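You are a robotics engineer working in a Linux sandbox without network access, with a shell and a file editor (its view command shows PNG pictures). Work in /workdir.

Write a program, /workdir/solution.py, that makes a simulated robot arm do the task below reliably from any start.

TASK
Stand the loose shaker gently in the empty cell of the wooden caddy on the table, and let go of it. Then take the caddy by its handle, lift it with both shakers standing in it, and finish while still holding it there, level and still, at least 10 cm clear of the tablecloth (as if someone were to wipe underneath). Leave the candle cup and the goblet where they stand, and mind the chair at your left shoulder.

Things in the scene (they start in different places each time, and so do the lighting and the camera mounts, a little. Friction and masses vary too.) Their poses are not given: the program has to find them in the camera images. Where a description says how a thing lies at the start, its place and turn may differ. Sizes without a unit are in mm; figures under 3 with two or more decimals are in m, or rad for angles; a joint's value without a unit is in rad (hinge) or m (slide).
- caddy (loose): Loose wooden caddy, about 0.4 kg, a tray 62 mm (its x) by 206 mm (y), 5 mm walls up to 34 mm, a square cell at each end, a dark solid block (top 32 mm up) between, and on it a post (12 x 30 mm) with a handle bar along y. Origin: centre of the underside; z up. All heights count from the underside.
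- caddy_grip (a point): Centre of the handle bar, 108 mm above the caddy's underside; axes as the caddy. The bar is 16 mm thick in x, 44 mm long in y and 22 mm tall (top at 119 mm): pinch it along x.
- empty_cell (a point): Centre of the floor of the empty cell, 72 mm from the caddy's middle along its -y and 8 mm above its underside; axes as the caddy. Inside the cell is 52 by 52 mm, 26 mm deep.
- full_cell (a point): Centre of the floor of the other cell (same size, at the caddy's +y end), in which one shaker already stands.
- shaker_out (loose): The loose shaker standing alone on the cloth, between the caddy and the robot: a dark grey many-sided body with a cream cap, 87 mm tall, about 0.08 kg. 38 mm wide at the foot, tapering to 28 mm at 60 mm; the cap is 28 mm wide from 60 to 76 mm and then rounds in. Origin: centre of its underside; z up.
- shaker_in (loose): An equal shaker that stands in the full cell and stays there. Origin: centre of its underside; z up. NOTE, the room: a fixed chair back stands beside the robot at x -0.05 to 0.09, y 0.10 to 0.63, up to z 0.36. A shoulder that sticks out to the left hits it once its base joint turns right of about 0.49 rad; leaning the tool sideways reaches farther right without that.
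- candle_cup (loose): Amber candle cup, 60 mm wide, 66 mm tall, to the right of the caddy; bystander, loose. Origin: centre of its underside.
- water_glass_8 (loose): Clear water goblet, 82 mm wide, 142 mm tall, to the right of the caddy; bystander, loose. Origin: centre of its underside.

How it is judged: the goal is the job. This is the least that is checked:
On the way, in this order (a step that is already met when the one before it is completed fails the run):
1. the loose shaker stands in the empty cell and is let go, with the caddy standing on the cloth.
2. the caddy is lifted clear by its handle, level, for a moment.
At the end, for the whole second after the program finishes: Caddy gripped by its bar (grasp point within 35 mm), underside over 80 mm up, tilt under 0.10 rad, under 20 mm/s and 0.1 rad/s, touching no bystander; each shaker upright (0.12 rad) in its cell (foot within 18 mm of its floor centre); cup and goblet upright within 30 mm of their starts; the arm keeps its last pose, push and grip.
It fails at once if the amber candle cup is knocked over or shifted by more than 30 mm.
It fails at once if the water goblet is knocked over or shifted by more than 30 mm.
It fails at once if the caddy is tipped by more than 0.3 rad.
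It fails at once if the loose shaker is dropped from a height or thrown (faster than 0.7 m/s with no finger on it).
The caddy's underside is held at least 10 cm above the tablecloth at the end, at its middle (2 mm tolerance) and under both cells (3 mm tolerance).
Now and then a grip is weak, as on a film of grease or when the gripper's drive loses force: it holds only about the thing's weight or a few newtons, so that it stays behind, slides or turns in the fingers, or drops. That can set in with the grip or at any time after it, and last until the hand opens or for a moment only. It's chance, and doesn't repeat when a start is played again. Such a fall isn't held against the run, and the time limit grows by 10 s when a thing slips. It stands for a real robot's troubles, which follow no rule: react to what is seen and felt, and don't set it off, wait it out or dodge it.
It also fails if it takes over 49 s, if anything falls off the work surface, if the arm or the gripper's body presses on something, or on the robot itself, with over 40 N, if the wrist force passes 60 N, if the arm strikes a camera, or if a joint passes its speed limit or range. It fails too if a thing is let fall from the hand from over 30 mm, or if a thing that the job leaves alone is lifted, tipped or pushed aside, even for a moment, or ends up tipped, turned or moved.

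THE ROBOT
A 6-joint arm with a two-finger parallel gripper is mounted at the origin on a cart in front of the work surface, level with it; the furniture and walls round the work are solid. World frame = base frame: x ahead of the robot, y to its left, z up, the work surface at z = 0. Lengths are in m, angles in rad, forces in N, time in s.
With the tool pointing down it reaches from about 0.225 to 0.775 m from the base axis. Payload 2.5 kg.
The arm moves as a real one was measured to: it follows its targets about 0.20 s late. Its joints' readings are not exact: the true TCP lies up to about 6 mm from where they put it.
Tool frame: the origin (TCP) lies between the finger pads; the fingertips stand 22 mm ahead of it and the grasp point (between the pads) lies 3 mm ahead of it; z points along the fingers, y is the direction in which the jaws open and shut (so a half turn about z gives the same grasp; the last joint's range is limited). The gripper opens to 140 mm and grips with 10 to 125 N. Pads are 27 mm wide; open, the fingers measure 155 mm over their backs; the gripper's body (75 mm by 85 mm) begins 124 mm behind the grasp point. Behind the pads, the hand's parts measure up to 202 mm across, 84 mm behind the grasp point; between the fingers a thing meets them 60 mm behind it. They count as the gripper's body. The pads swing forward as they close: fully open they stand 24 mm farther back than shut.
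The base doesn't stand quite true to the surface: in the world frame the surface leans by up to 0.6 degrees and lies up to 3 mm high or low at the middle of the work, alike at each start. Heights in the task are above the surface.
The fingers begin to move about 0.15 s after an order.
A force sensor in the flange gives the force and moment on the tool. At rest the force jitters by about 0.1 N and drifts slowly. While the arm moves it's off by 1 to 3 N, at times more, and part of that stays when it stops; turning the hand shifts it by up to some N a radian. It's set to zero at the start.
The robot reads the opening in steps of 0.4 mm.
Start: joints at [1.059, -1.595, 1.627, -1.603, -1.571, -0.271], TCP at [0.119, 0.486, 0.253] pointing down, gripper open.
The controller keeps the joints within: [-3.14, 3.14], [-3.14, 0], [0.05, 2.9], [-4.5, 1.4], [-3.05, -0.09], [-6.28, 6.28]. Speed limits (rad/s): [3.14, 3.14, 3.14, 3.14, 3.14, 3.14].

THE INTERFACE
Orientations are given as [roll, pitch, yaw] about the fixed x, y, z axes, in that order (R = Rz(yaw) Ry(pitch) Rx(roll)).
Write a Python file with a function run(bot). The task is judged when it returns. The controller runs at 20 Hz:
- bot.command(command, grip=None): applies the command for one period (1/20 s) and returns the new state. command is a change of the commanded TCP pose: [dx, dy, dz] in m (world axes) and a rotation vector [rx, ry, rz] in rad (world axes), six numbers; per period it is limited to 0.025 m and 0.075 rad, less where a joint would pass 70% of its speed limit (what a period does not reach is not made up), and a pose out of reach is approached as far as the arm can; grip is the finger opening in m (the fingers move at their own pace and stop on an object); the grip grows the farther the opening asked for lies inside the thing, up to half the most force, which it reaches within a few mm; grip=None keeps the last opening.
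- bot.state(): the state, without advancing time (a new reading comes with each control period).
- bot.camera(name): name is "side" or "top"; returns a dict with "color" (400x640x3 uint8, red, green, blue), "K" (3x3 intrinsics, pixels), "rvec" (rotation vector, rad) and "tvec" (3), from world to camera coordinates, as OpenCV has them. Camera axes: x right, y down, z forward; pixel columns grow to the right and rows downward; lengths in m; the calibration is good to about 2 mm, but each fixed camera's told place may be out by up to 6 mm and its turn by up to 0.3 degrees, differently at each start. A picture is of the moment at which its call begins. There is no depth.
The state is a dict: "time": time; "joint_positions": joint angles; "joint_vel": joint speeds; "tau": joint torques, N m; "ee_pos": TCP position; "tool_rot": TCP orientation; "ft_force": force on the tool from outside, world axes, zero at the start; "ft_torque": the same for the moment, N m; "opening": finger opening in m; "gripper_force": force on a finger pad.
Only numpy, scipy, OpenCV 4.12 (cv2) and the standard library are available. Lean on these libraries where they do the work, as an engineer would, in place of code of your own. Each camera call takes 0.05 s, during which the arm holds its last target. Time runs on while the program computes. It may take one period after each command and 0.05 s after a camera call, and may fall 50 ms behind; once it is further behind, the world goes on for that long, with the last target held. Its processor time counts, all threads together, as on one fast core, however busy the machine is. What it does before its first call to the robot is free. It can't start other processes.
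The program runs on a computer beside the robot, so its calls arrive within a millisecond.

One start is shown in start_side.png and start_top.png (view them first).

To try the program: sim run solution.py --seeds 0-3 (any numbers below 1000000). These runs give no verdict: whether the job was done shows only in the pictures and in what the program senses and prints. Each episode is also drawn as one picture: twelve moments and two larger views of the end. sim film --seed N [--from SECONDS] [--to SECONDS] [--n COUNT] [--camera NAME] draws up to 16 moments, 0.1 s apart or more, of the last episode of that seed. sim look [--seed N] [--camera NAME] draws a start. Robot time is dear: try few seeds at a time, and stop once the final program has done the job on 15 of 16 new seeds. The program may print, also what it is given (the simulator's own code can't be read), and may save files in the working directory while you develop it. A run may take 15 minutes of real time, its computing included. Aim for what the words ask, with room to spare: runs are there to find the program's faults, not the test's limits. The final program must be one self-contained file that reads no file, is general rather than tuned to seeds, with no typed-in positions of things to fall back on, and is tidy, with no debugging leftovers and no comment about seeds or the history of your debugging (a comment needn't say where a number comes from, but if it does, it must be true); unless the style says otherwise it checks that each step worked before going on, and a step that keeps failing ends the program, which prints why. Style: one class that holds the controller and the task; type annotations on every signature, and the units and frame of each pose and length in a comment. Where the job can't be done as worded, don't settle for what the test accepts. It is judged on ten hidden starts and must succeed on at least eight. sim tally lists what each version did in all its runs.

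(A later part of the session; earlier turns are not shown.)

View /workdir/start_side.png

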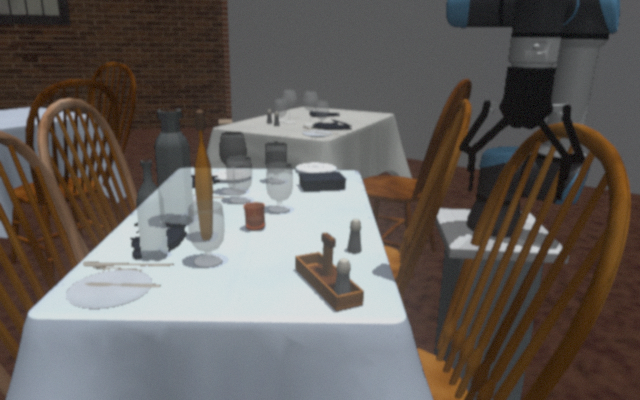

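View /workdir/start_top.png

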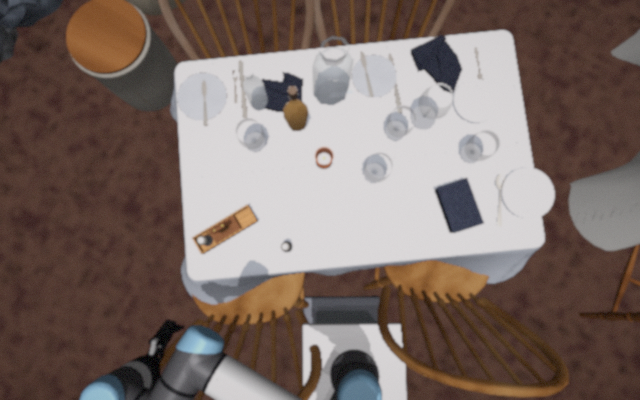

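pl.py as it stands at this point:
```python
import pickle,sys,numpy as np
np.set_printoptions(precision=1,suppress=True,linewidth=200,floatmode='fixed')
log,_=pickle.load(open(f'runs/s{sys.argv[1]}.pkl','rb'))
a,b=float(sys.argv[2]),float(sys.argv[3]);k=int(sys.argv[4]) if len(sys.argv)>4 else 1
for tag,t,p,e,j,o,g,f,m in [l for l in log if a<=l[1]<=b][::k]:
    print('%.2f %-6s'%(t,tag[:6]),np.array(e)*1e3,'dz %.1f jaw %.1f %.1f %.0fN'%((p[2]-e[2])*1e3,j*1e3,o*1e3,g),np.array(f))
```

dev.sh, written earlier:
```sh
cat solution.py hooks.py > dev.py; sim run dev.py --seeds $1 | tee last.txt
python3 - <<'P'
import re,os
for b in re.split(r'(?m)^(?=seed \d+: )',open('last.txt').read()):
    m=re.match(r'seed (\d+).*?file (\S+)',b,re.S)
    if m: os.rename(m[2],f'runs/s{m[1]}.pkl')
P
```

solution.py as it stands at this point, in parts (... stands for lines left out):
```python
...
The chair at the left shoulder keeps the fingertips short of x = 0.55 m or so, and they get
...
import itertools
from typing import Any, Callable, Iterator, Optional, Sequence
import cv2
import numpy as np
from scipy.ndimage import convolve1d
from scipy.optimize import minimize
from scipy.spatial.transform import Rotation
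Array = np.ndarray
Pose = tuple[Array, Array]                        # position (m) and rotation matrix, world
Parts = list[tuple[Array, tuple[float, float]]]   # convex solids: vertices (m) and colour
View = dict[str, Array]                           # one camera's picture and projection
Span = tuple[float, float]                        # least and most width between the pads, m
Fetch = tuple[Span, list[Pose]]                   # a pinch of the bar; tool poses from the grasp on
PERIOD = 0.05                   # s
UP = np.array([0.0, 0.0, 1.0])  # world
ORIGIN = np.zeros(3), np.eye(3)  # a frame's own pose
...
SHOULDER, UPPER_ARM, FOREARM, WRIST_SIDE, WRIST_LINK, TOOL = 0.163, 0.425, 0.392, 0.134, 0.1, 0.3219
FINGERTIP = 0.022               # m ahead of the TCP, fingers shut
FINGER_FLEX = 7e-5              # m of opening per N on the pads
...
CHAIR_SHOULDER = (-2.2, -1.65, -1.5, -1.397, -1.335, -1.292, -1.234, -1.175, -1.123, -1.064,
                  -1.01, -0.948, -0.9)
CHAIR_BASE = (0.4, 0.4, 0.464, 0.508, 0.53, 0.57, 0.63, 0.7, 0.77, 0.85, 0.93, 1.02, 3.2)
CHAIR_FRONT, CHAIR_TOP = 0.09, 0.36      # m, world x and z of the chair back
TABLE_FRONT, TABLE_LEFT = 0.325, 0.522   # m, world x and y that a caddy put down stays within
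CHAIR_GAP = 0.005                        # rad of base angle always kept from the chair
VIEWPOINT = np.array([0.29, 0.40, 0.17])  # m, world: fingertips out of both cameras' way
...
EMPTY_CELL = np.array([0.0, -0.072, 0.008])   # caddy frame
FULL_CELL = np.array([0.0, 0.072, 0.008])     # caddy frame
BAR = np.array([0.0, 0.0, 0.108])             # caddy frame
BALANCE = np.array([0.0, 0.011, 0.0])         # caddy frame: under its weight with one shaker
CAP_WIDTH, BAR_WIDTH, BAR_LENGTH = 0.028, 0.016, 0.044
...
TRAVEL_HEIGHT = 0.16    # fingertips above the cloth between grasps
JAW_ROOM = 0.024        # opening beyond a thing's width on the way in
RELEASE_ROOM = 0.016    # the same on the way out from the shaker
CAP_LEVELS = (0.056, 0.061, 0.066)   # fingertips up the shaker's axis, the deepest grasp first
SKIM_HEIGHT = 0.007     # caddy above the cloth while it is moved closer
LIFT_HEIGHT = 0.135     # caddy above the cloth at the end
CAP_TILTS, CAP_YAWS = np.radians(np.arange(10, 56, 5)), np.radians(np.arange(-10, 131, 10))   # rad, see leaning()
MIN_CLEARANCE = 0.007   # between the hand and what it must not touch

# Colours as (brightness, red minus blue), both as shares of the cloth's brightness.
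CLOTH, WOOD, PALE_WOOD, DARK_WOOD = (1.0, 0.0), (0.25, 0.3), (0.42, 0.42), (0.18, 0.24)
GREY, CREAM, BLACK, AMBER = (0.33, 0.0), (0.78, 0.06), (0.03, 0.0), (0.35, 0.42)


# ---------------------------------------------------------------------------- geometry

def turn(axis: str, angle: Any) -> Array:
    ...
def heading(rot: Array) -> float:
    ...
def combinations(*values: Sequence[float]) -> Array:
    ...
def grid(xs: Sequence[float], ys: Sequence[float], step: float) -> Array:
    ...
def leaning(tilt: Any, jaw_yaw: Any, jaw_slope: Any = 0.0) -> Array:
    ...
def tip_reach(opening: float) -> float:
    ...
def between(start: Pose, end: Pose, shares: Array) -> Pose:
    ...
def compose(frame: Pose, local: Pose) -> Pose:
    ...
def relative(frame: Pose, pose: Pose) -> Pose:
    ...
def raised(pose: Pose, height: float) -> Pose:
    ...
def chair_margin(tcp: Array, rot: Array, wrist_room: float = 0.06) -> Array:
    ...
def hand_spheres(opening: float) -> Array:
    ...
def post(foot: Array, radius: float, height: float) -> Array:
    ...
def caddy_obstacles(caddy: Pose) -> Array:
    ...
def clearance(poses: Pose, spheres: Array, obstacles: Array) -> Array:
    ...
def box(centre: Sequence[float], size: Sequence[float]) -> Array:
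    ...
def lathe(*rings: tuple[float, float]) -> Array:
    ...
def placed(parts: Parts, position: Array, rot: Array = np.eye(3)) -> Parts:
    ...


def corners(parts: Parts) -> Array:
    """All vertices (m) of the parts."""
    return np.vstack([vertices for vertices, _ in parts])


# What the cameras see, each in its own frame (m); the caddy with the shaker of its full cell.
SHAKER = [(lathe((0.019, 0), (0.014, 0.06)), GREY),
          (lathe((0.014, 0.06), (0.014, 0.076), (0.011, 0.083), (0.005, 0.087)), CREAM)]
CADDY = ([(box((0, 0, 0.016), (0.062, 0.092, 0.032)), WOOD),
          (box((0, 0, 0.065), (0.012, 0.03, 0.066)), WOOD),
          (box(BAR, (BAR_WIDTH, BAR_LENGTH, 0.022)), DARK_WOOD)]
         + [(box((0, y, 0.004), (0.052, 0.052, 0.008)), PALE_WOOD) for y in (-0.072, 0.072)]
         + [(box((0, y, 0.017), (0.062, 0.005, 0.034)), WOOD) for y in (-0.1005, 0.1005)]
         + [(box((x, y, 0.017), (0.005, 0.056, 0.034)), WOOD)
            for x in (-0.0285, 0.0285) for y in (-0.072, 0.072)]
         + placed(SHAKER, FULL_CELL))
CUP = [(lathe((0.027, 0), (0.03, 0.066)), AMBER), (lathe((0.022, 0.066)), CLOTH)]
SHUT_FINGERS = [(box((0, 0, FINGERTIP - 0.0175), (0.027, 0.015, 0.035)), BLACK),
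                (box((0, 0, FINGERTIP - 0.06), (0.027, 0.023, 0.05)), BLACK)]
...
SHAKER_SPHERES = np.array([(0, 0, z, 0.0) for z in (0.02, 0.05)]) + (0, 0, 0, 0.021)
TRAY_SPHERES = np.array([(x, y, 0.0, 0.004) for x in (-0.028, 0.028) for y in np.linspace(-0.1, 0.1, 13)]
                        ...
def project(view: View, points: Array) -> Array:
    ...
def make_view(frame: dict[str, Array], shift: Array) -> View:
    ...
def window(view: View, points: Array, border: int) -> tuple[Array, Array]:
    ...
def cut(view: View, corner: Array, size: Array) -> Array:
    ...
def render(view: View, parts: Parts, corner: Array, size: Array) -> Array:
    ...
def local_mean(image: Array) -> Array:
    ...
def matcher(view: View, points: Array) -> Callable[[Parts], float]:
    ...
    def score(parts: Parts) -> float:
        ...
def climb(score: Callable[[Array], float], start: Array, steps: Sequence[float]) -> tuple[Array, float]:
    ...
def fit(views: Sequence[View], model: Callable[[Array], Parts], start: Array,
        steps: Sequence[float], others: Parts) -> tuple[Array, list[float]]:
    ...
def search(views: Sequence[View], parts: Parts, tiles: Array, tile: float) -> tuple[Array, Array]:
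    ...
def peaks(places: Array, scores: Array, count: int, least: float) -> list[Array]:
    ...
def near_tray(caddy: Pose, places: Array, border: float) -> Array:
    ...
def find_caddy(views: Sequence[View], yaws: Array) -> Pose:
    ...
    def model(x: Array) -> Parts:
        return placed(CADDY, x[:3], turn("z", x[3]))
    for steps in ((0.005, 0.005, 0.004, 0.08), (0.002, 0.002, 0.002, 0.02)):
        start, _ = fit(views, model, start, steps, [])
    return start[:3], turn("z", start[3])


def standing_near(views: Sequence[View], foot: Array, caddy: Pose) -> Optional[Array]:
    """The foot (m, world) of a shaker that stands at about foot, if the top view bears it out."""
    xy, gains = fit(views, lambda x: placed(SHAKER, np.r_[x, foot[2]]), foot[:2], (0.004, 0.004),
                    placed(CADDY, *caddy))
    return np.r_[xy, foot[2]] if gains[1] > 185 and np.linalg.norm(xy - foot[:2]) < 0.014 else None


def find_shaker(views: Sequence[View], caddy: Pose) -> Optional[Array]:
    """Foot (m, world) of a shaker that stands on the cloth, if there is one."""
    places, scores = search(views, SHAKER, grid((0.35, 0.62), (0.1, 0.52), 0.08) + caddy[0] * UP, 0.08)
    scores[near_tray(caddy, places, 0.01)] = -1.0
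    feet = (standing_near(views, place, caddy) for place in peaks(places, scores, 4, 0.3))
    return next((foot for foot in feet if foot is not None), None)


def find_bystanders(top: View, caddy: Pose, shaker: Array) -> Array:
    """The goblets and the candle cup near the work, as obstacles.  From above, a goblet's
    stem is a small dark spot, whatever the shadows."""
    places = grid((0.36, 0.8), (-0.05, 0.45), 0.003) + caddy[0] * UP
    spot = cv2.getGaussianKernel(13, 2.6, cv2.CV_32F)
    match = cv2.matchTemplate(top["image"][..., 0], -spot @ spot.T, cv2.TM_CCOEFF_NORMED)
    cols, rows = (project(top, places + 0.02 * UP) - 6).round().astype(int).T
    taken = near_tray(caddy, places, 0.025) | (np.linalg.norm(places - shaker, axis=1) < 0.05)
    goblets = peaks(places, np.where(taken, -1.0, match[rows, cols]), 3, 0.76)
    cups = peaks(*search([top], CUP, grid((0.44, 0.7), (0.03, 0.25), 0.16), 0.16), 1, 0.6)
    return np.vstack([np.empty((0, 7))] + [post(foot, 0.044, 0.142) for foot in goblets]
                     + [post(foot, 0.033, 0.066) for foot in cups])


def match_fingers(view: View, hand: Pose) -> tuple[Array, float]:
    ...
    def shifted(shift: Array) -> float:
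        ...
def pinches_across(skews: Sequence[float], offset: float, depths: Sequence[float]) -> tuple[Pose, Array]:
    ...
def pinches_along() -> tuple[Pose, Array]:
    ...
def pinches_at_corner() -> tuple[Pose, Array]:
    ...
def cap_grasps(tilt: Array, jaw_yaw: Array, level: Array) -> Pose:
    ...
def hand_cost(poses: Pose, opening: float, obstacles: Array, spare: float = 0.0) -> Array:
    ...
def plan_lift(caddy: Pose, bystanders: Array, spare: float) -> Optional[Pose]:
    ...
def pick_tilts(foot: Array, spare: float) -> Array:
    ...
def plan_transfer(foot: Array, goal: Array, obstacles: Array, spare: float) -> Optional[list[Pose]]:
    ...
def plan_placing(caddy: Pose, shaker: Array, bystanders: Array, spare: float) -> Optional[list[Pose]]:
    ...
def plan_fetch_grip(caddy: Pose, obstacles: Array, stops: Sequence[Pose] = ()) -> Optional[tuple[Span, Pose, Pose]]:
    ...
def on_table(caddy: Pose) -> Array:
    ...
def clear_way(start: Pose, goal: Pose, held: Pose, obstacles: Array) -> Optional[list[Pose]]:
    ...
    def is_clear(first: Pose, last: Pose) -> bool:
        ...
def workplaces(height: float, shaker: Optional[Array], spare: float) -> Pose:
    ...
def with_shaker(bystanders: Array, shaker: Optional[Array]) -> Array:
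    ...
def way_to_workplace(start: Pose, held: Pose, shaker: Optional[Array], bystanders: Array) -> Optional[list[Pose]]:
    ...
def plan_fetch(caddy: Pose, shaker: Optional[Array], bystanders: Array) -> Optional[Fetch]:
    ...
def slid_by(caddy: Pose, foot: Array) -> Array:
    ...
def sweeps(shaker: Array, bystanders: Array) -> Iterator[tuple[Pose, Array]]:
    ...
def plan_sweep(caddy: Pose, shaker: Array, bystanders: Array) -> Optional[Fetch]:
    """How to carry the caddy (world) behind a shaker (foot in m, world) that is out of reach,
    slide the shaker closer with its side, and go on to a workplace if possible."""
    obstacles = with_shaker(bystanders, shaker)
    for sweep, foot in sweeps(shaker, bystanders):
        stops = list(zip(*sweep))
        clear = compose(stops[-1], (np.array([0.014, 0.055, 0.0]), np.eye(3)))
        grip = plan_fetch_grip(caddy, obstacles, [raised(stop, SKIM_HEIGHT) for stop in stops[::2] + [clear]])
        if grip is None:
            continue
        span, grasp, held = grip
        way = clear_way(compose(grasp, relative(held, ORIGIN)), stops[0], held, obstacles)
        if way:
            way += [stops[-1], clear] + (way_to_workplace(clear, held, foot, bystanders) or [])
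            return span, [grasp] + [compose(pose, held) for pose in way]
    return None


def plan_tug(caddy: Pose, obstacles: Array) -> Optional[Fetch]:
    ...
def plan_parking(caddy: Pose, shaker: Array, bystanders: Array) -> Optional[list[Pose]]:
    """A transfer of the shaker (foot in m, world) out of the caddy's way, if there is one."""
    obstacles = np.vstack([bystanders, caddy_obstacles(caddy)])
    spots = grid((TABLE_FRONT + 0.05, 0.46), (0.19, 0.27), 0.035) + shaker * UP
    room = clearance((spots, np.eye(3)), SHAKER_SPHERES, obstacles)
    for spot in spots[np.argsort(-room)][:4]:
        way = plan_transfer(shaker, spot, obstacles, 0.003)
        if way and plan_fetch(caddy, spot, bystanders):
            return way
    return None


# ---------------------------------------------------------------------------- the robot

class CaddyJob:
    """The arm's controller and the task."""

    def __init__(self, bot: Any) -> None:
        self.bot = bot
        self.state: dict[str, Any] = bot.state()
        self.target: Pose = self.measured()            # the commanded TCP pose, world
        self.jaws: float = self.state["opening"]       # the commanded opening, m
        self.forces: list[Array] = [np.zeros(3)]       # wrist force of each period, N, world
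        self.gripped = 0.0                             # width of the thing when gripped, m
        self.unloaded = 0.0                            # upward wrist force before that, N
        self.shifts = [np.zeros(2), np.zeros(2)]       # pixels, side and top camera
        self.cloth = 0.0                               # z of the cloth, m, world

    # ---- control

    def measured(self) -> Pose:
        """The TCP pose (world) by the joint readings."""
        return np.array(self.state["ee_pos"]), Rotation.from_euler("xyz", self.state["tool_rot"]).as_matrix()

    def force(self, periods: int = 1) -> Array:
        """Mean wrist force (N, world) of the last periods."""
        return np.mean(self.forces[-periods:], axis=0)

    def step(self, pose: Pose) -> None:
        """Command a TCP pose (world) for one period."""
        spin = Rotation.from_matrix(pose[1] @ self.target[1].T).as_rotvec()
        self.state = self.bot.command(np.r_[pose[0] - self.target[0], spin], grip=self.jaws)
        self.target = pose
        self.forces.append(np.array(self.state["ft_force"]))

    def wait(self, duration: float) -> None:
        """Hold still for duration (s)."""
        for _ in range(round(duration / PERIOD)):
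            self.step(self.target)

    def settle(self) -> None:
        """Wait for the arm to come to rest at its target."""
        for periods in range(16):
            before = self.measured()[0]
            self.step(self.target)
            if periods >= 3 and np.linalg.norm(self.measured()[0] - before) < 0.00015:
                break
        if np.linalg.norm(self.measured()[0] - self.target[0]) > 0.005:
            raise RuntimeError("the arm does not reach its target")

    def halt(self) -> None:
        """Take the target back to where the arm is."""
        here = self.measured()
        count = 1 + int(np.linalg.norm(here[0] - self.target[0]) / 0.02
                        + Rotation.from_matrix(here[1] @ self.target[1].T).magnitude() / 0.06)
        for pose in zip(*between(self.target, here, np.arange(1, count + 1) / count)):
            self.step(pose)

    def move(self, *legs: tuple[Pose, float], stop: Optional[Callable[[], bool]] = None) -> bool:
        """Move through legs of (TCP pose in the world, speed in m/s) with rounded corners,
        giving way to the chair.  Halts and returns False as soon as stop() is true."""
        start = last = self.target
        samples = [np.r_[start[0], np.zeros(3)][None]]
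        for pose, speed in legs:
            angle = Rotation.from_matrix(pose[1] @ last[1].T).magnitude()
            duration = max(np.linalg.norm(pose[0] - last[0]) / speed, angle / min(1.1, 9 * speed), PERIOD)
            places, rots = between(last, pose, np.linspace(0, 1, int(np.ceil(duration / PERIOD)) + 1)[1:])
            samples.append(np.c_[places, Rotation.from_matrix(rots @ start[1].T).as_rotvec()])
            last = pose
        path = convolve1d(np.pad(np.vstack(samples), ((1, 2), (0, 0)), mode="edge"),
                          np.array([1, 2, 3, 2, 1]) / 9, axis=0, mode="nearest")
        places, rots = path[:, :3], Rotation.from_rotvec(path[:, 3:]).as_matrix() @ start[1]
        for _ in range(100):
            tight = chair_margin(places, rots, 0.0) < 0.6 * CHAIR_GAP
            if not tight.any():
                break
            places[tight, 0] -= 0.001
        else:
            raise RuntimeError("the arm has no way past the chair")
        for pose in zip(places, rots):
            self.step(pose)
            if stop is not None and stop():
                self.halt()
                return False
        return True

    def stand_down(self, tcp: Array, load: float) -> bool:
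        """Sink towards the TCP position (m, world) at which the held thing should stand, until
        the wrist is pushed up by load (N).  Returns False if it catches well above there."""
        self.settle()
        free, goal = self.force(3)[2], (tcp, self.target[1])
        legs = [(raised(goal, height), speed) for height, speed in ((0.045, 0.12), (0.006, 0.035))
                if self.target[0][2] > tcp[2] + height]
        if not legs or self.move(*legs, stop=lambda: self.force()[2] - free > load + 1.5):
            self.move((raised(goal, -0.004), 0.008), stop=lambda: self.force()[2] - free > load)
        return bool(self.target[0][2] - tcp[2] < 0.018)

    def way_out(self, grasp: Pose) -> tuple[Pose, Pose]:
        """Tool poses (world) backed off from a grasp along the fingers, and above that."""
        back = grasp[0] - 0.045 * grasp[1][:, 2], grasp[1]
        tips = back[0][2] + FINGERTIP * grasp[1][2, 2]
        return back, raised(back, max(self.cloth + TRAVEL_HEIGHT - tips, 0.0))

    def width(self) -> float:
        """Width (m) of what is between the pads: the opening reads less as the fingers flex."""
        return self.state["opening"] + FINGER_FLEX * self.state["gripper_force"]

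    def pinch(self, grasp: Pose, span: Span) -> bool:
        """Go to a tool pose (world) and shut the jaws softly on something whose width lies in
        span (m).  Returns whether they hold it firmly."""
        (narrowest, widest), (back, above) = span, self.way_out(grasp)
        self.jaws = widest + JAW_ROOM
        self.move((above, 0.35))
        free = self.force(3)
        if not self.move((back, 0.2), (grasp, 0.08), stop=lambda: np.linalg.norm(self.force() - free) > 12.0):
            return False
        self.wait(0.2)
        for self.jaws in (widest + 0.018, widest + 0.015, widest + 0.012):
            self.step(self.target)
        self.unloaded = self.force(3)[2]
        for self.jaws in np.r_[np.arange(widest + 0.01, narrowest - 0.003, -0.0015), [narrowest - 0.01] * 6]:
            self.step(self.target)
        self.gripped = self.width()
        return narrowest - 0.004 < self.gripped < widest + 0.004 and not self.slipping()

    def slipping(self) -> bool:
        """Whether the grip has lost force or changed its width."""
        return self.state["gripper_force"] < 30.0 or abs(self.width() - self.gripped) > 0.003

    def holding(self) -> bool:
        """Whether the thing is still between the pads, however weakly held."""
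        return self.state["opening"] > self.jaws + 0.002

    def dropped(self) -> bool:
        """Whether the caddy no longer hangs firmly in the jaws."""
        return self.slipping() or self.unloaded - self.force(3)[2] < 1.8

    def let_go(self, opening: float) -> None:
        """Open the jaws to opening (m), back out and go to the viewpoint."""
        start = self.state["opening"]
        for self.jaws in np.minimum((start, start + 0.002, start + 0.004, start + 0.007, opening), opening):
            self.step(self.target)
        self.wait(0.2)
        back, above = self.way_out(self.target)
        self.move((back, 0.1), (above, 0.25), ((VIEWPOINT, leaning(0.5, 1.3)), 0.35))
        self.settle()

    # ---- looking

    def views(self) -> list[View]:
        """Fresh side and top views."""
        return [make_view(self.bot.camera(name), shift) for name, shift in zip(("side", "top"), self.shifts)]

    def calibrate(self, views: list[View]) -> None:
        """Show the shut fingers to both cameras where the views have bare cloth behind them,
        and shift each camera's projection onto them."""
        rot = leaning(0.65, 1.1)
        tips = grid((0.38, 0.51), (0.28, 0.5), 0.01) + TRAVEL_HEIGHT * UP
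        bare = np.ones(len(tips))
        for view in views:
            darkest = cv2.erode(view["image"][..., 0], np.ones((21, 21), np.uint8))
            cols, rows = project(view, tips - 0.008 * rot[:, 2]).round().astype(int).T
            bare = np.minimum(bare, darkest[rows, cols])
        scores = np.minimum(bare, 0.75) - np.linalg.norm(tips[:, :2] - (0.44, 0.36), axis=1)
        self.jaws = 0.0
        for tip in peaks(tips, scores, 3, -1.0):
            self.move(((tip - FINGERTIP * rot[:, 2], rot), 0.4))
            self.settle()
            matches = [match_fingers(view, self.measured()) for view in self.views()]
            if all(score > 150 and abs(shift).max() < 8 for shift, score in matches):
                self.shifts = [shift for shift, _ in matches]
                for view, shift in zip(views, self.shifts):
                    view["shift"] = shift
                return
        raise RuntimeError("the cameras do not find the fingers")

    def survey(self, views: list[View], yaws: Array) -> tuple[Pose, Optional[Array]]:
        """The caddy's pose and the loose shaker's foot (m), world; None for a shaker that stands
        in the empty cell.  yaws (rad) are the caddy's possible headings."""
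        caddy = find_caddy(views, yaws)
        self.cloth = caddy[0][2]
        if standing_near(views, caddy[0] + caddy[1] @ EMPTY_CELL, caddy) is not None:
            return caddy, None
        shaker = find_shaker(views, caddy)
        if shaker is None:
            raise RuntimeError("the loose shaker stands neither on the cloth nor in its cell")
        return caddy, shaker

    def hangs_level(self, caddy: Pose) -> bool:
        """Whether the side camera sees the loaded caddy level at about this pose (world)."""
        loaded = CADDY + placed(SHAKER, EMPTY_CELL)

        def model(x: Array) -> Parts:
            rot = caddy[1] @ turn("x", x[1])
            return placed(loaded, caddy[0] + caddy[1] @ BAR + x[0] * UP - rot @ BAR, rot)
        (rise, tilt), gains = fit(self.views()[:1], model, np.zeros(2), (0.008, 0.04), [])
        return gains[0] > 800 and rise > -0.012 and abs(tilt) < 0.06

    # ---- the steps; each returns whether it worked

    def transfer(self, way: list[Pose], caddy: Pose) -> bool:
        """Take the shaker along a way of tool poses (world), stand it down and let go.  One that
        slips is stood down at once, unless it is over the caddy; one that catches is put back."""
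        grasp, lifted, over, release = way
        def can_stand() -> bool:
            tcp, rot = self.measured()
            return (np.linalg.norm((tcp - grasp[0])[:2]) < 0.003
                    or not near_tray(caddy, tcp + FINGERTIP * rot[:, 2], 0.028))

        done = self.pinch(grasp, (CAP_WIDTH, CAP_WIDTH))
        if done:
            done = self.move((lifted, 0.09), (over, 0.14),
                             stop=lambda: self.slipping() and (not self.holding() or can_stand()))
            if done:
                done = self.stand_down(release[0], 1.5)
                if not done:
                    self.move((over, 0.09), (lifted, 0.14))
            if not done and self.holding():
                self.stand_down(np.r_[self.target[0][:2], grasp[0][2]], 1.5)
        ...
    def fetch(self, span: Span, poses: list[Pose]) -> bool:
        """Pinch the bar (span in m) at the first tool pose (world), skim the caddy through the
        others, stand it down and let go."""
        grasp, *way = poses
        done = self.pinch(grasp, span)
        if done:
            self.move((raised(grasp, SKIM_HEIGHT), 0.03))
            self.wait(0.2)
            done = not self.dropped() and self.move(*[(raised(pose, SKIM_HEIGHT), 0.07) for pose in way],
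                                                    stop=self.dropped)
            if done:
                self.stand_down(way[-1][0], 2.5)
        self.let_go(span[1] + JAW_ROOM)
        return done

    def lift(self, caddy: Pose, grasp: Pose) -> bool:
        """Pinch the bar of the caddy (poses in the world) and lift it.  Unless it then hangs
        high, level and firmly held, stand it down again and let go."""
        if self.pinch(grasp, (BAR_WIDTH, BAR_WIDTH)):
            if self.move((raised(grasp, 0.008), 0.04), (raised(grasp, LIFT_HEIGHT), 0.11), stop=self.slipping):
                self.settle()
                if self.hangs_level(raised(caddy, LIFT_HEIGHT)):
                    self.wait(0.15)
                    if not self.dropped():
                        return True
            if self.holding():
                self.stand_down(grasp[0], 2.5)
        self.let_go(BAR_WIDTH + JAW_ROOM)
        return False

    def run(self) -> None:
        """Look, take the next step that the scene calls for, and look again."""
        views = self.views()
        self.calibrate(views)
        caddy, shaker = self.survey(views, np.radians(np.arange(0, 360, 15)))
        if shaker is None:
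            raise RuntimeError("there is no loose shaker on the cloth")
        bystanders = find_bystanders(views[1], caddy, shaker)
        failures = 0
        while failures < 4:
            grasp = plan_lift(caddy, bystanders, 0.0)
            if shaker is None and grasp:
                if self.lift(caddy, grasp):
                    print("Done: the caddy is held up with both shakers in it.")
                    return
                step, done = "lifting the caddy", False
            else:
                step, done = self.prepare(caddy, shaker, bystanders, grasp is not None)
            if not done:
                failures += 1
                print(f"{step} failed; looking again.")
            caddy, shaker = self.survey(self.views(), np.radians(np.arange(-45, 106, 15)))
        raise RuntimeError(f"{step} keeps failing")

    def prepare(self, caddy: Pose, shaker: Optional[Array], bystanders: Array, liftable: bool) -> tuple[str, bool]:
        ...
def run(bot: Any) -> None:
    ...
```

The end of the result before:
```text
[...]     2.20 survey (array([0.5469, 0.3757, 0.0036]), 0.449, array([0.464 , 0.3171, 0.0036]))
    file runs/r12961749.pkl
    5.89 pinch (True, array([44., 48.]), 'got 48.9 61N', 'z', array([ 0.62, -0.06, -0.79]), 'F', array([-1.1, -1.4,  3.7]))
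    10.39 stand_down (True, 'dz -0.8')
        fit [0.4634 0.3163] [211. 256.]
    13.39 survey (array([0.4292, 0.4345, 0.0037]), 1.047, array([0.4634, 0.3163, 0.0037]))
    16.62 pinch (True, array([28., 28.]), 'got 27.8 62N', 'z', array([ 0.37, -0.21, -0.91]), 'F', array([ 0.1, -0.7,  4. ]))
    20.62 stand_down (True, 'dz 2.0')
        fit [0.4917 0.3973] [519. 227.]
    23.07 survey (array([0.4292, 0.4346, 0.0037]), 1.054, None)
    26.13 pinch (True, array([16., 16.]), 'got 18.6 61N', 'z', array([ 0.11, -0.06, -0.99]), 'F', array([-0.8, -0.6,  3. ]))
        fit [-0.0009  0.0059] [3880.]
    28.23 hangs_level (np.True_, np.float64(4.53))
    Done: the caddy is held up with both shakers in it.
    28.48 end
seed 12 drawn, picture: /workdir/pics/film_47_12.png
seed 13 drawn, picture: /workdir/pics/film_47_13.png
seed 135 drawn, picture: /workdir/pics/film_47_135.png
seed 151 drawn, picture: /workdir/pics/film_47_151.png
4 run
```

```bash
cd /workdir; python3 pl.py 12 31.3 32.6; sim film --seed 12 --from 5 --to 22 --n 12 --camera top
```

```bash
cd /workdir; sleep 20; cp $(ls -t pics/part* | head -1) z.png
```

View /workdir/z.png

```text
31.32 stand_ [411.5 302.5 113.4] dz -6.6 jaw 18.0 23.5 62N [ 1.0 -0.5 -0.7]
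31.38 stand_ [411.5 302.5 111.7] dz -6.6 jaw 18.0 23.5 62N [ 0.4 -0.6 -0.1]
31.43 stand_ [411.5 302.5 110.0] dz -6.6 jaw 18.0 23.5 62N [ 0.4 -0.3 -0.2]
31.48 stand_ [411.5 302.5 108.3] dz -6.6 jaw 18.0 23.5 62N [0.4 0.3 0.2]
31.52 stand_ [411.5 302.5 106.6] dz -6.6 jaw 18.0 23.5 62N [-0.0 -0.6 -0.6]
31.57 stand_ [411.5 302.5 104.8] dz -6.6 jaw 18.0 23.5 62N [-0.1 -0.9 -0.2]
31.62 stand_ [411.5 302.5 103.1] dz -6.4 jaw 18.0 23.5 62N [ 0.7 -0.6 -0.5]
31.68 stand_ [411.5 302.5 101.4] dz -5.8 jaw 18.0 23.5 62N [ 1.1 -0.3 -0.5]
31.73 stand_ [411.5 302.5  99.8] dz -4.8 jaw 18.0 23.5 62N [ 1.0 -0.9 -0.4]
31.77 stand_ [411.5 302.5  98.3] dz -3.5 jaw 18.0 23.5 62N [ 0.7 -0.8 -0.5]
31.82 stand_ [411.5 302.5  97.1] dz -2.3 jaw 18.0 23.5 62N [ 1.2 -0.8 -0.4]
31.88 stand_ [411.5 302.5  96.3] dz -1.6 jaw 18.0 23.5 62N [ 1.3 -0.4 -0.5]
31.93 stand_ [411.5 302.5  95.7] dz -1.3 jaw 18.0 23.5 62N [ 1.2 -1.4  0.1]
31.98 stand_ [411.5 302.5  95.2] dz -1.2 jaw 18.0 23.5 62N [ 0.7 -0.7  0.4]
32.02 stand_ [411.5 302.5  94.9] dz -1.2 jaw 18.0 23.5 62N [ 0.6 -0.4  0.5]
32.08 stand_ [411.5 302.5  94.5] dz -1.3 jaw 18.0 23.5 62N [ 0.9 -0.6  0.8]
32.12 stand_ [411.5 302.5  94.2] dz 0.4 jaw 18.0 23.5 62N [ 1.0 -0.3  0.3]
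32.17        [411.5 302.5  93.9] dz 0.6 jaw 23.5 23.5 62N [ 1.0 -0.3  0.4]
32.23        [411.5 302.5  93.9] dz 0.6 jaw 25.5 23.5 62N [ 1.0 -0.7  0.3]
32.27        [411.5 302.5  94.0] dz 0.5 jaw 27.5 23.5 62N [ 0.9 -0.9  0.4]
32.33        [411.4 302.4  94.2] dz 0.4 jaw 30.5 23.9 55N [ 0.8 -0.5  0.2]
32.38        [411.4 302.5  94.2] dz 0.3 jaw 44.0 25.9 30N [ 0.9 -0.8 -0.1]
32.42        [411.4 302.4  94.3] dz 0.2 jaw 44.0 27.5 8N [ 0.9 -0.8  0.0]
32.48        [411.5 302.5  94.4] dz 0.1 jaw 44.0 30.2 0N [ 1.1 -0.3  1.2]
32.52        [411.5 302.5  94.5] dz 0.1 jaw 44.0 40.6 0N [ 0.9 -0.5  0.6]
32.58        [411.5 302.5  94.5] dz 0.0 jaw 44.0 43.8 0N [ 1.4 -0.2  0.2]
picture: /workdir/pics/part_1_12.png
```

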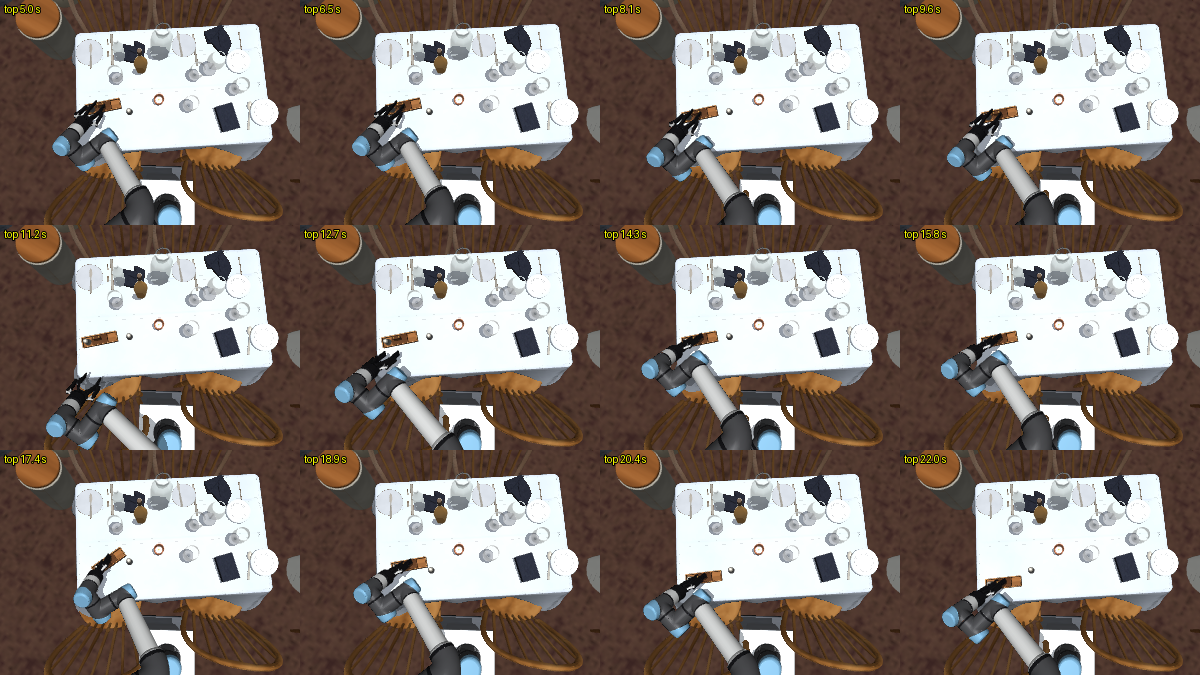

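```bash
cd /workdir; python3 - <<'E'
t=open('solution.py').read()
def rep(a,b):
    global t
    assert a in t,a
    t=t.replace(a,b)
def sec(a,b,new):
    global t
    i=t.index(a); j=t.index(b,i); t=t[:i]+new+t[j:]
rep("release[0], 1.5)","release[0], SHAKER_TOUCH)"); rep("grasp[0][2]], 1.5)","grasp[0][2]], SHAKER_TOUCH)")
rep("way[-1][0], 2.5)","way[-1][0], CADDY_TOUCH)"); rep("grasp[0], 2.5)","grasp[0], CADDY_TOUCH)")
rep("free > load + 1.5)","free > load + 1.0)")
rep("\n# Colours as","SHAKER_TOUCH, CADDY_TOUCH = 3.0, 5.0   # N of lift at the wrist that show a thing stands\n\n# Colours as")
rep("way_to_workplace(clear, held, foot, bystanders)","way_to_workplace(clear, held, foot + (0.008, 0, 0), bystanders)")
rep("SKIM_HEIGHT), 0.07)","SKIM_HEIGHT), 0.08)")
rep("""# What the cameras see, each in its own frame (m); the caddy with the shaker of its full cell.""","""# What the cameras see, each in its own frame (m).""")
rep("CADDY = ([(box((0, 0, 0.016)","BARE_CADDY = ([(box((0, 0, 0.016)")
i=t.index("BARE_CADDY = ");j=t.index("CUP = ")
blk=t[i:j].replace("\n         + placed(SHAKER, FULL_CELL))",")").split("\n")
t=t[:i]+"\n     ".join(blk[:-1])+"\nCADDY = BARE_CADDY + placed(SHAKER, FULL_CELL)\n"+t[j:]
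sec("def standing_near","def find_bystanders",'''def standing_near(views: Sequence[View], foot: Array, others: Parts, least: float) -> Optional[Array]:
    """The foot (m, world) of a shaker that stands at about foot among the other parts, if it
    adds the least score to the top view."""
    xy, gains = fit(views, lambda x: placed(SHAKER, np.r_[x, foot[2]]), foot[:2], (0.004, 0.004), others)
    return np.r_[xy, foot[2]] if gains[1] > least and np.linalg.norm(xy - foot[:2]) < 0.014 else None


def stands_in(views: Sequence[View], caddy: Pose, cell: Array) -> bool:
    """Whether a shaker stands in a cell (m, caddy frame) of the caddy (world)."""
    others = placed(BARE_CADDY + placed(SHAKER, cell * (1, -1, 1)), *caddy)
    return standing_near(views, caddy[0] + caddy[1] @ cell, others, 100) is not None


def find_shaker(views: Sequence[View], caddy: Pose) -> Optional[Array]:
    """Foot (m, world) of a shaker that stands on the cloth, if there is one."""
    places, scores = search(views, SHAKER, grid((0.35, 0.62), (0.1, 0.52), 0.08) + caddy[0] * UP, 0.08)
    scores[near_tray(caddy, places, 0.01)] = -1.0
    feet = (standing_near(views, place, placed(CADDY, *caddy), 180) for place in peaks(places, scores, 4, 0.3))
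    return next((foot for foot in feet if foot is not None), None)


''')
rep('''        if standing_near(views, caddy[0] + caddy[1] @ EMPTY_CELL, caddy) is not None:
            return caddy, None
''','''        if stands_in(views, caddy, EMPTY_CELL):
            if not stands_in(views, caddy, FULL_CELL):
                raise RuntimeError("the other shaker no longer stands in its cell")
            return caddy, None
''')
sec("    def hangs_level","    # ---- the steps",'''    def hangs_well(self, caddy: Pose) -> bool:
        """Whether two looks from the side show the loaded caddy level and still at about this
        pose (world)."""
        loaded = CADDY + placed(SHAKER, EMPTY_CELL)

        def model(x: Array) -> Parts:
            rot = caddy[1] @ turn("x", x[1])
            return placed(loaded, caddy[0] + caddy[1] @ BAR + x[0] * UP - rot @ BAR, rot)
        first, _ = fit(self.views()[:1], model, np.zeros(2), (0.008, 0.04), [])
        self.wait(0.15)
        (rise, tilt), gains = fit(self.views()[:1], model, first, (0.003, 0.02), [])
        return bool(gains[0] > 800 and rise > -0.018 and abs(tilt) < 0.06
                    and abs(rise - first[0]) < 0.002 and abs(tilt - first[1]) < 0.03)

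''')
rep('''                if self.hangs_level(raised(caddy, LIFT_HEIGHT)):
                    self.wait(0.15)
''','''                if self.hangs_well(raised(caddy, LIFT_HEIGHT)):
                    self.wait(PERIOD)
''')
rep('''            tcp, rot = self.measured()
            return (np.linalg.norm((tcp - grasp[0])[:2]) < 0.003
                    or not near_tray(caddy, tcp + FINGERTIP * rot[:, 2], 0.028))
''','''            tcp, rot = self.measured()
            below = np.r_[tcp[:2], grasp[0][2]][None], rot[None]
            return bool(np.linalg.norm(below[0] - grasp[0]) < 0.003
                        or not near_tray(caddy, tcp + FINGERTIP * rot[:, 2], 0.028)
                        and np.isfinite(hand_cost(below, CAP_WIDTH + RELEASE_ROOM, caddy_obstacles(caddy)))[0])
''')
rep('''        while failures < 4:
''','''        for _ in range(9):
''')
rep('''                failures += 1
                print(f"{step} failed; looking again.")
''','''                failures += 1
                if failures == 4:
                    raise RuntimeError(f"{step} keeps failing")
                print(f"{step.capitalize()} failed; looking again.")
''')
rep('''        raise RuntimeError(f"{step} keeps failing")

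    def prepare''','''        raise RuntimeError(f"the job gets no further than {step}")

    def prepare''')
open('solution.py','w').write(t)
E
sed -i "s/hangs_level/hangs_well/" hooks.py; bash dev.sh 200-209 | grep -v "calibrate\|file runs\|drawn\|printed"
```

```text
seed 200: ran (30.82 s, 0.57 s of it while the program computed)
  peaks (forces smoothed over 0.04 s; joint_speed as a share of its limit): {'wrist_N': 6.0, 'joint_speed': 0.55}
        fit [0.4423 0.1451] [497. 278.]
    2.20 survey (array([0.519 , 0.2721, 0.0026]), 0.547, array([0.4423, 0.1451, 0.0026]))
    5.45 pinch (True, array([16., 23.]), 'got 18.3 62N', 'z', array([ 0.43, -0.53, -0.73]), 'F', array([ 2.5, -0.4,  1.9]))
    10.30 stand_down (True, 'dz 1.2')
        fit [0.4423 0.1448] [444. 277.]
    12.80 survey (array([0.3999, 0.4203, 0.0014]), 0.519, array([0.4423, 0.1448, 0.0014]))
    16.28 pinch (True, array([28., 28.]), 'got 27.8 62N', 'z', array([ 0.32, -0.56, -0.77]), 'F', array([ 0.2, -1.5,  4.2]))
    21.13 stand_down (True, 'dz 2.1')
        fit [0.4372 0.3587] [531. 321.]
        fit [0.3637 0.4841] [630. 316.]
    23.58 survey (array([0.3999, 0.4201, 0.0018]), 0.516, None)
    27.02 pinch (True, array([16., 16.]), 'got 18.6 61N', 'z', array([-0.01,  0.02, -1.  ]), 'F', array([-1.9, -1.4,  2.8]))
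        fit [-0.0006  0.0033] [2324.]
        fit [-0.0005  0.0025] [2316.]
    29.38 hangs_well (True, np.float64(5.27))
    Done: the caddy is held up with both shakers in it.
    29.52 end
seed 201: ran (29.17 s, 0.57 s of it while the program computed)
  peaks (forces smoothed over 0.04 s; joint_speed as a share of its limit): {'wrist_N': 8.11, 'joint_speed': 0.46}
        fit [0.3573 0.3338] [730. 280.]
    2.20 survey (array([0.4887, 0.3907, 0.0025]), 0.606, array([0.3573, 0.3338, 0.0025]))
    5.34 pinch (True, array([16., 23.]), 'got 18.2 61N', 'z', array([ 0.39, -0.42, -0.82]), 'F', array([0.4, 0.1, 2.1]))
    8.69 stand_down (True, 'dz -0.1')
        fit [0.3573 0.3341] [667. 282.]
    11.09 survey (array([0.4301, 0.3896, 0.0022]), 0.639, array([0.3573, 0.3341, 0.0022]))
    14.43 pinch (True, array([28., 28.]), 'got 28.2 62N', 'z', array([ 0.22, -0.26, -0.94]), 'F', array([-0.5, -1.5,  4.6]))
    19.53 stand_down (True, 'dz 2.1')
        fit [0.4747 0.3311] [456. 267.]
        fit [0.3871 0.4493] [505. 306.]
    22.03 survey (array([0.4302, 0.389 , 0.0023]), 0.642, None)
    25.37 pinch (True, array([16., 16.]), 'got 18.6 61N', 'z', array([ 0.11, -0.15, -0.98]), 'F', array([-1.8, -0.6,  3.3]))
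        fit [ 0.0001 -0.0211] [2965.]
        fit [ 0.0006 -0.0208] [2964.]
    27.72 hangs_well (True, np.float64(6.15))
    Done: the caddy is held up with both shakers in it.
    27.87 end
seed 202: ran (3.88 s, 0.28 s of it while the program computed)
  peaks (forces smoothed over 0.04 s; joint_speed as a share of its limit): {'wrist_N': 1.11, 'joint_speed': 0.47}
        fit [0.4054 0.2606] [533. 317.]
    2.20 survey (array([0.6096, 0.276 , 0.0038]), 0.463, array([0.4054, 0.2606, 0.0038]))
    2.20 end
    Stopped: the chair keeps the arm from reaching the caddy's handle.
seed 203: ran (3.75 s, 0.15 s of it while the program computed)
  peaks (forces smoothed over 0.04 s; joint_speed as a share of its limit): {'wrist_N': 1.02, 'joint_speed': 0.44}
        fit [0.3924 0.2453] [398. 258.]
    2.20 survey (array([0.59  , 0.2908, 0.0044]), 0.603, array([0.3924, 0.2453, 0.0044]))
    2.20 end
    Stopped: the chair keeps the arm from reaching the caddy's handle.
seed 204: ran (28.25 s, 0.6 s of it while the program computed)
  peaks (forces smoothed over 0.04 s; joint_speed as a share of its limit): {'wrist_N': 6.45, 'joint_speed': 0.57}
        fit [0.5043 0.2777] [671. 255.]
    2.20 survey (array([0.4032, 0.394 , 0.0034]), 0.213, array([0.5043, 0.2777, 0.0034]))
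    5.27 pinch (True, array([28., 28.]), 'got 28.3 63N', 'z', array([ 0.5 , -0.29, -0.82]), 'F', array([-0.4, -0.5,  3.7]))
    9.27 stand_down (True, 'dz 3.1')
        fit [0.417  0.3229] [320. 329.]
        fit [0.3846 0.4614] [594. 281.]
    11.62 survey (array([0.4039, 0.3931, 0.0036]), 0.215, None)
    15.22 pinch (True, array([16., 16.]), 'got 18.6 61N', 'z', array([ 0.01, -0.05, -1.  ]), 'F', array([0.8, 0.1, 2.6]))
    17.98 stand_down (True, 'dz -4.0')
    Lifting the caddy failed; looking again.
        fit [0.4176 0.3222] [338. 328.]
        fit [0.3831 0.4612] [561. 282.]
    20.82 survey (array([0.4035, 0.3929, 0.0039]), 0.233, None)
    24.45 pinch (True, array([16., 16.]), 'got 18.6 61N', 'z', array([ 0.01, -0.05, -1.  ]), 'F', array([-0.1, -0.6,  2.8]))
        fit [-0.002   0.0164] [2824.]
        fit [-0.0019  0.0152] [2805.]
    26.80 hangs_well (True, np.float64(5.73))
    Done: the caddy is held up with both shakers in it.
    26.95 end
seed 205: ran (3.85 s, 0.25 s of it while the program computed)
  peaks (forces smoothed over 0.04 s; joint_speed as a share of its limit): {'wrist_N': 0.94, 'joint_speed': 0.44}
        fit [0.5183 0.307 ] [676. 299.]
    2.20 survey (array([0.6212, 0.2706, 0.0044]), -0.133, array([0.5183, 0.307 , 0.0044]))
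    2.20 end
    Stopped: the chair keeps the arm from reaching the caddy's handle.
seed 206: ran (30.37 s, 0.62 s of it while the program computed)
  peaks (forces smoothed over 0.04 s; joint_speed as a share of its limit): {'wrist_N': 6.74, 'joint_speed': 0.56}
        fit [0.5092 0.2941] [574. 285.]
    2.20 survey (array([0.5481, 0.4155, 0.005 ]), 0.762, array([0.5092, 0.2941, 0.005 ]))
    5.89 pinch (True, array([16., 37.]), 'got 17.4 61N', 'z', array([ 0.58, -0.24, -0.78]), 'F', array([1. , 0.2, 2. ]))
    10.39 stand_down (True, 'dz -0.3')
        fit [0.5091 0.294 ] [602. 285.]
    12.89 survey (array([0.4029, 0.4165, 0.0031]), 0.504, array([0.5091, 0.294 , 0.0031]))
    16.17 pinch (True, array([28., 28.]), 'got 27.8 62N', 'z', array([ 0.6 , -0.22, -0.77]), 'F', array([ 0.2, -1.2,  2.4]))
    20.62 stand_down (True, 'dz -0.9')
        fit [0.4385 0.3521] [431. 256.]
        fit [0.3702 0.4772] [565. 271.]
    23.12 survey (array([0.4033, 0.4159, 0.0031]), 0.509, None)
    26.57 pinch (True, array([16., 16.]), 'got 18.6 61N', 'z', array([ 0.03, -0.05, -1.  ]), 'F', array([-2. , -1.1,  3.4]))
        fit [-0.0006  0.0167] [2330.]
        fit [-0.0002  0.0169] [2327.]
    28.92 hangs_well (True, np.float64(6.01))
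    Done: the caddy is held up with both shakers in it.
    29.07 end
seed 207: ran (19.27 s, 0.42 s of it while the program computed)
  peaks (forces smoothed over 0.04 s; joint_speed as a share of its limit): {'wrist_N': 5.76, 'joint_speed': 0.49}
        fit [0.4273 0.23  ] [433. 297.]
    2.20 survey (array([0.4431, 0.3766, 0.0032]), 0.464, array([0.4273, 0.23  , 0.0032]))
    5.53 pinch (True, array([28., 28.]), 'got 27.8 62N', 'z', array([ 0.54, -0.45, -0.71]), 'F', array([-3.1,  2.1,  0.9]))
    9.68 stand_down (True, 'dz 1.4')
        fit [0.4738 0.3112] [334. 270.]
        fit [0.4117 0.4393] [433. 284.]
    12.13 survey (array([0.4434, 0.3764, 0.0036]), 0.467, None)
    15.47 pinch (True, array([16., 16.]), 'got 18.6 61N', 'z', array([ 0.18, -0.35, -0.92]), 'F', array([-2.6,  1. ,  2.7]))
        fit [-0.0006  0.0023] [2500.]
        fit [-0.0004 -0.    ] [2509.]
    17.82 hangs_well (True, np.float64(6.17))
    Done: the caddy is held up with both shakers in it.
    17.98 end
seed 208: ran (29.08 s, 0.88 s of it while the program computed)
  peaks (forces smoothed over 0.04 s; joint_speed as a share of its limit): {'wrist_N': 6.77, 'joint_speed': 0.57}
        fit [0.4918 0.219 ] [319. 303.]
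    2.20 survey (array([0.472 , 0.4174, 0.0032]), 0.727, array([0.4918, 0.219 , 0.0032]))
    5.42 pinch (True, array([16., 16.]), 'got 18.2 61N', 'z', array([ 0.3 , -0.34, -0.89]), 'F', array([1.9, 1.4, 2.7]))
    8.78 stand_down (True, 'dz -0.2')
        fit [0.4919 0.2189] [670. 303.]
    11.43 survey (array([0.4143, 0.4054, 0.0023]), 0.387, array([0.4919, 0.2189, 0.0023]))
    14.91 pinch (True, array([28., 28.]), 'got 28.3 63N', 'z', array([ 0.49, -0.41, -0.77]), 'F', array([1.8, 1.3, 4. ]))
    19.41 stand_down (True, 'dz 0.5')
        fit [0.4402 0.3387] [479. 291.]
        fit [0.3866 0.4703] [666. 308.]
    21.81 survey (array([0.4148, 0.4047, 0.0029]), 0.393, None)
    25.28 pinch (True, array([16., 16.]), 'got 18.6 61N', 'z', array([ 0.05, -0.11, -0.99]), 'F', array([-0.5, -0.8,  3.6]))
        fit [-0.0019 -0.0009] [3201.]
        fit [-0.0019 -0.0004] [3180.]
    27.63 hangs_well (True, np.float64(6.93))
    Done: the caddy is held up with both shakers in it.
    27.78 end
seed 209: ran (3.88 s, 0.28 s of it while the program computed)
  peaks (forces smoothed over 0.04 s; joint_speed as a share of its limit): {'wrist_N': 0.99, 'joint_speed': 0.45}
        fit [0.5376 0.1336] [ -4. 309.]
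    2.20 survey (array([0.5162, 0.2415, 0.0029]), 1.074, array([0.5376, 0.1336, 0.0029]))
    2.20 end
    Stopped: the chair keeps the arm from reaching the loose shaker.
10 run
```

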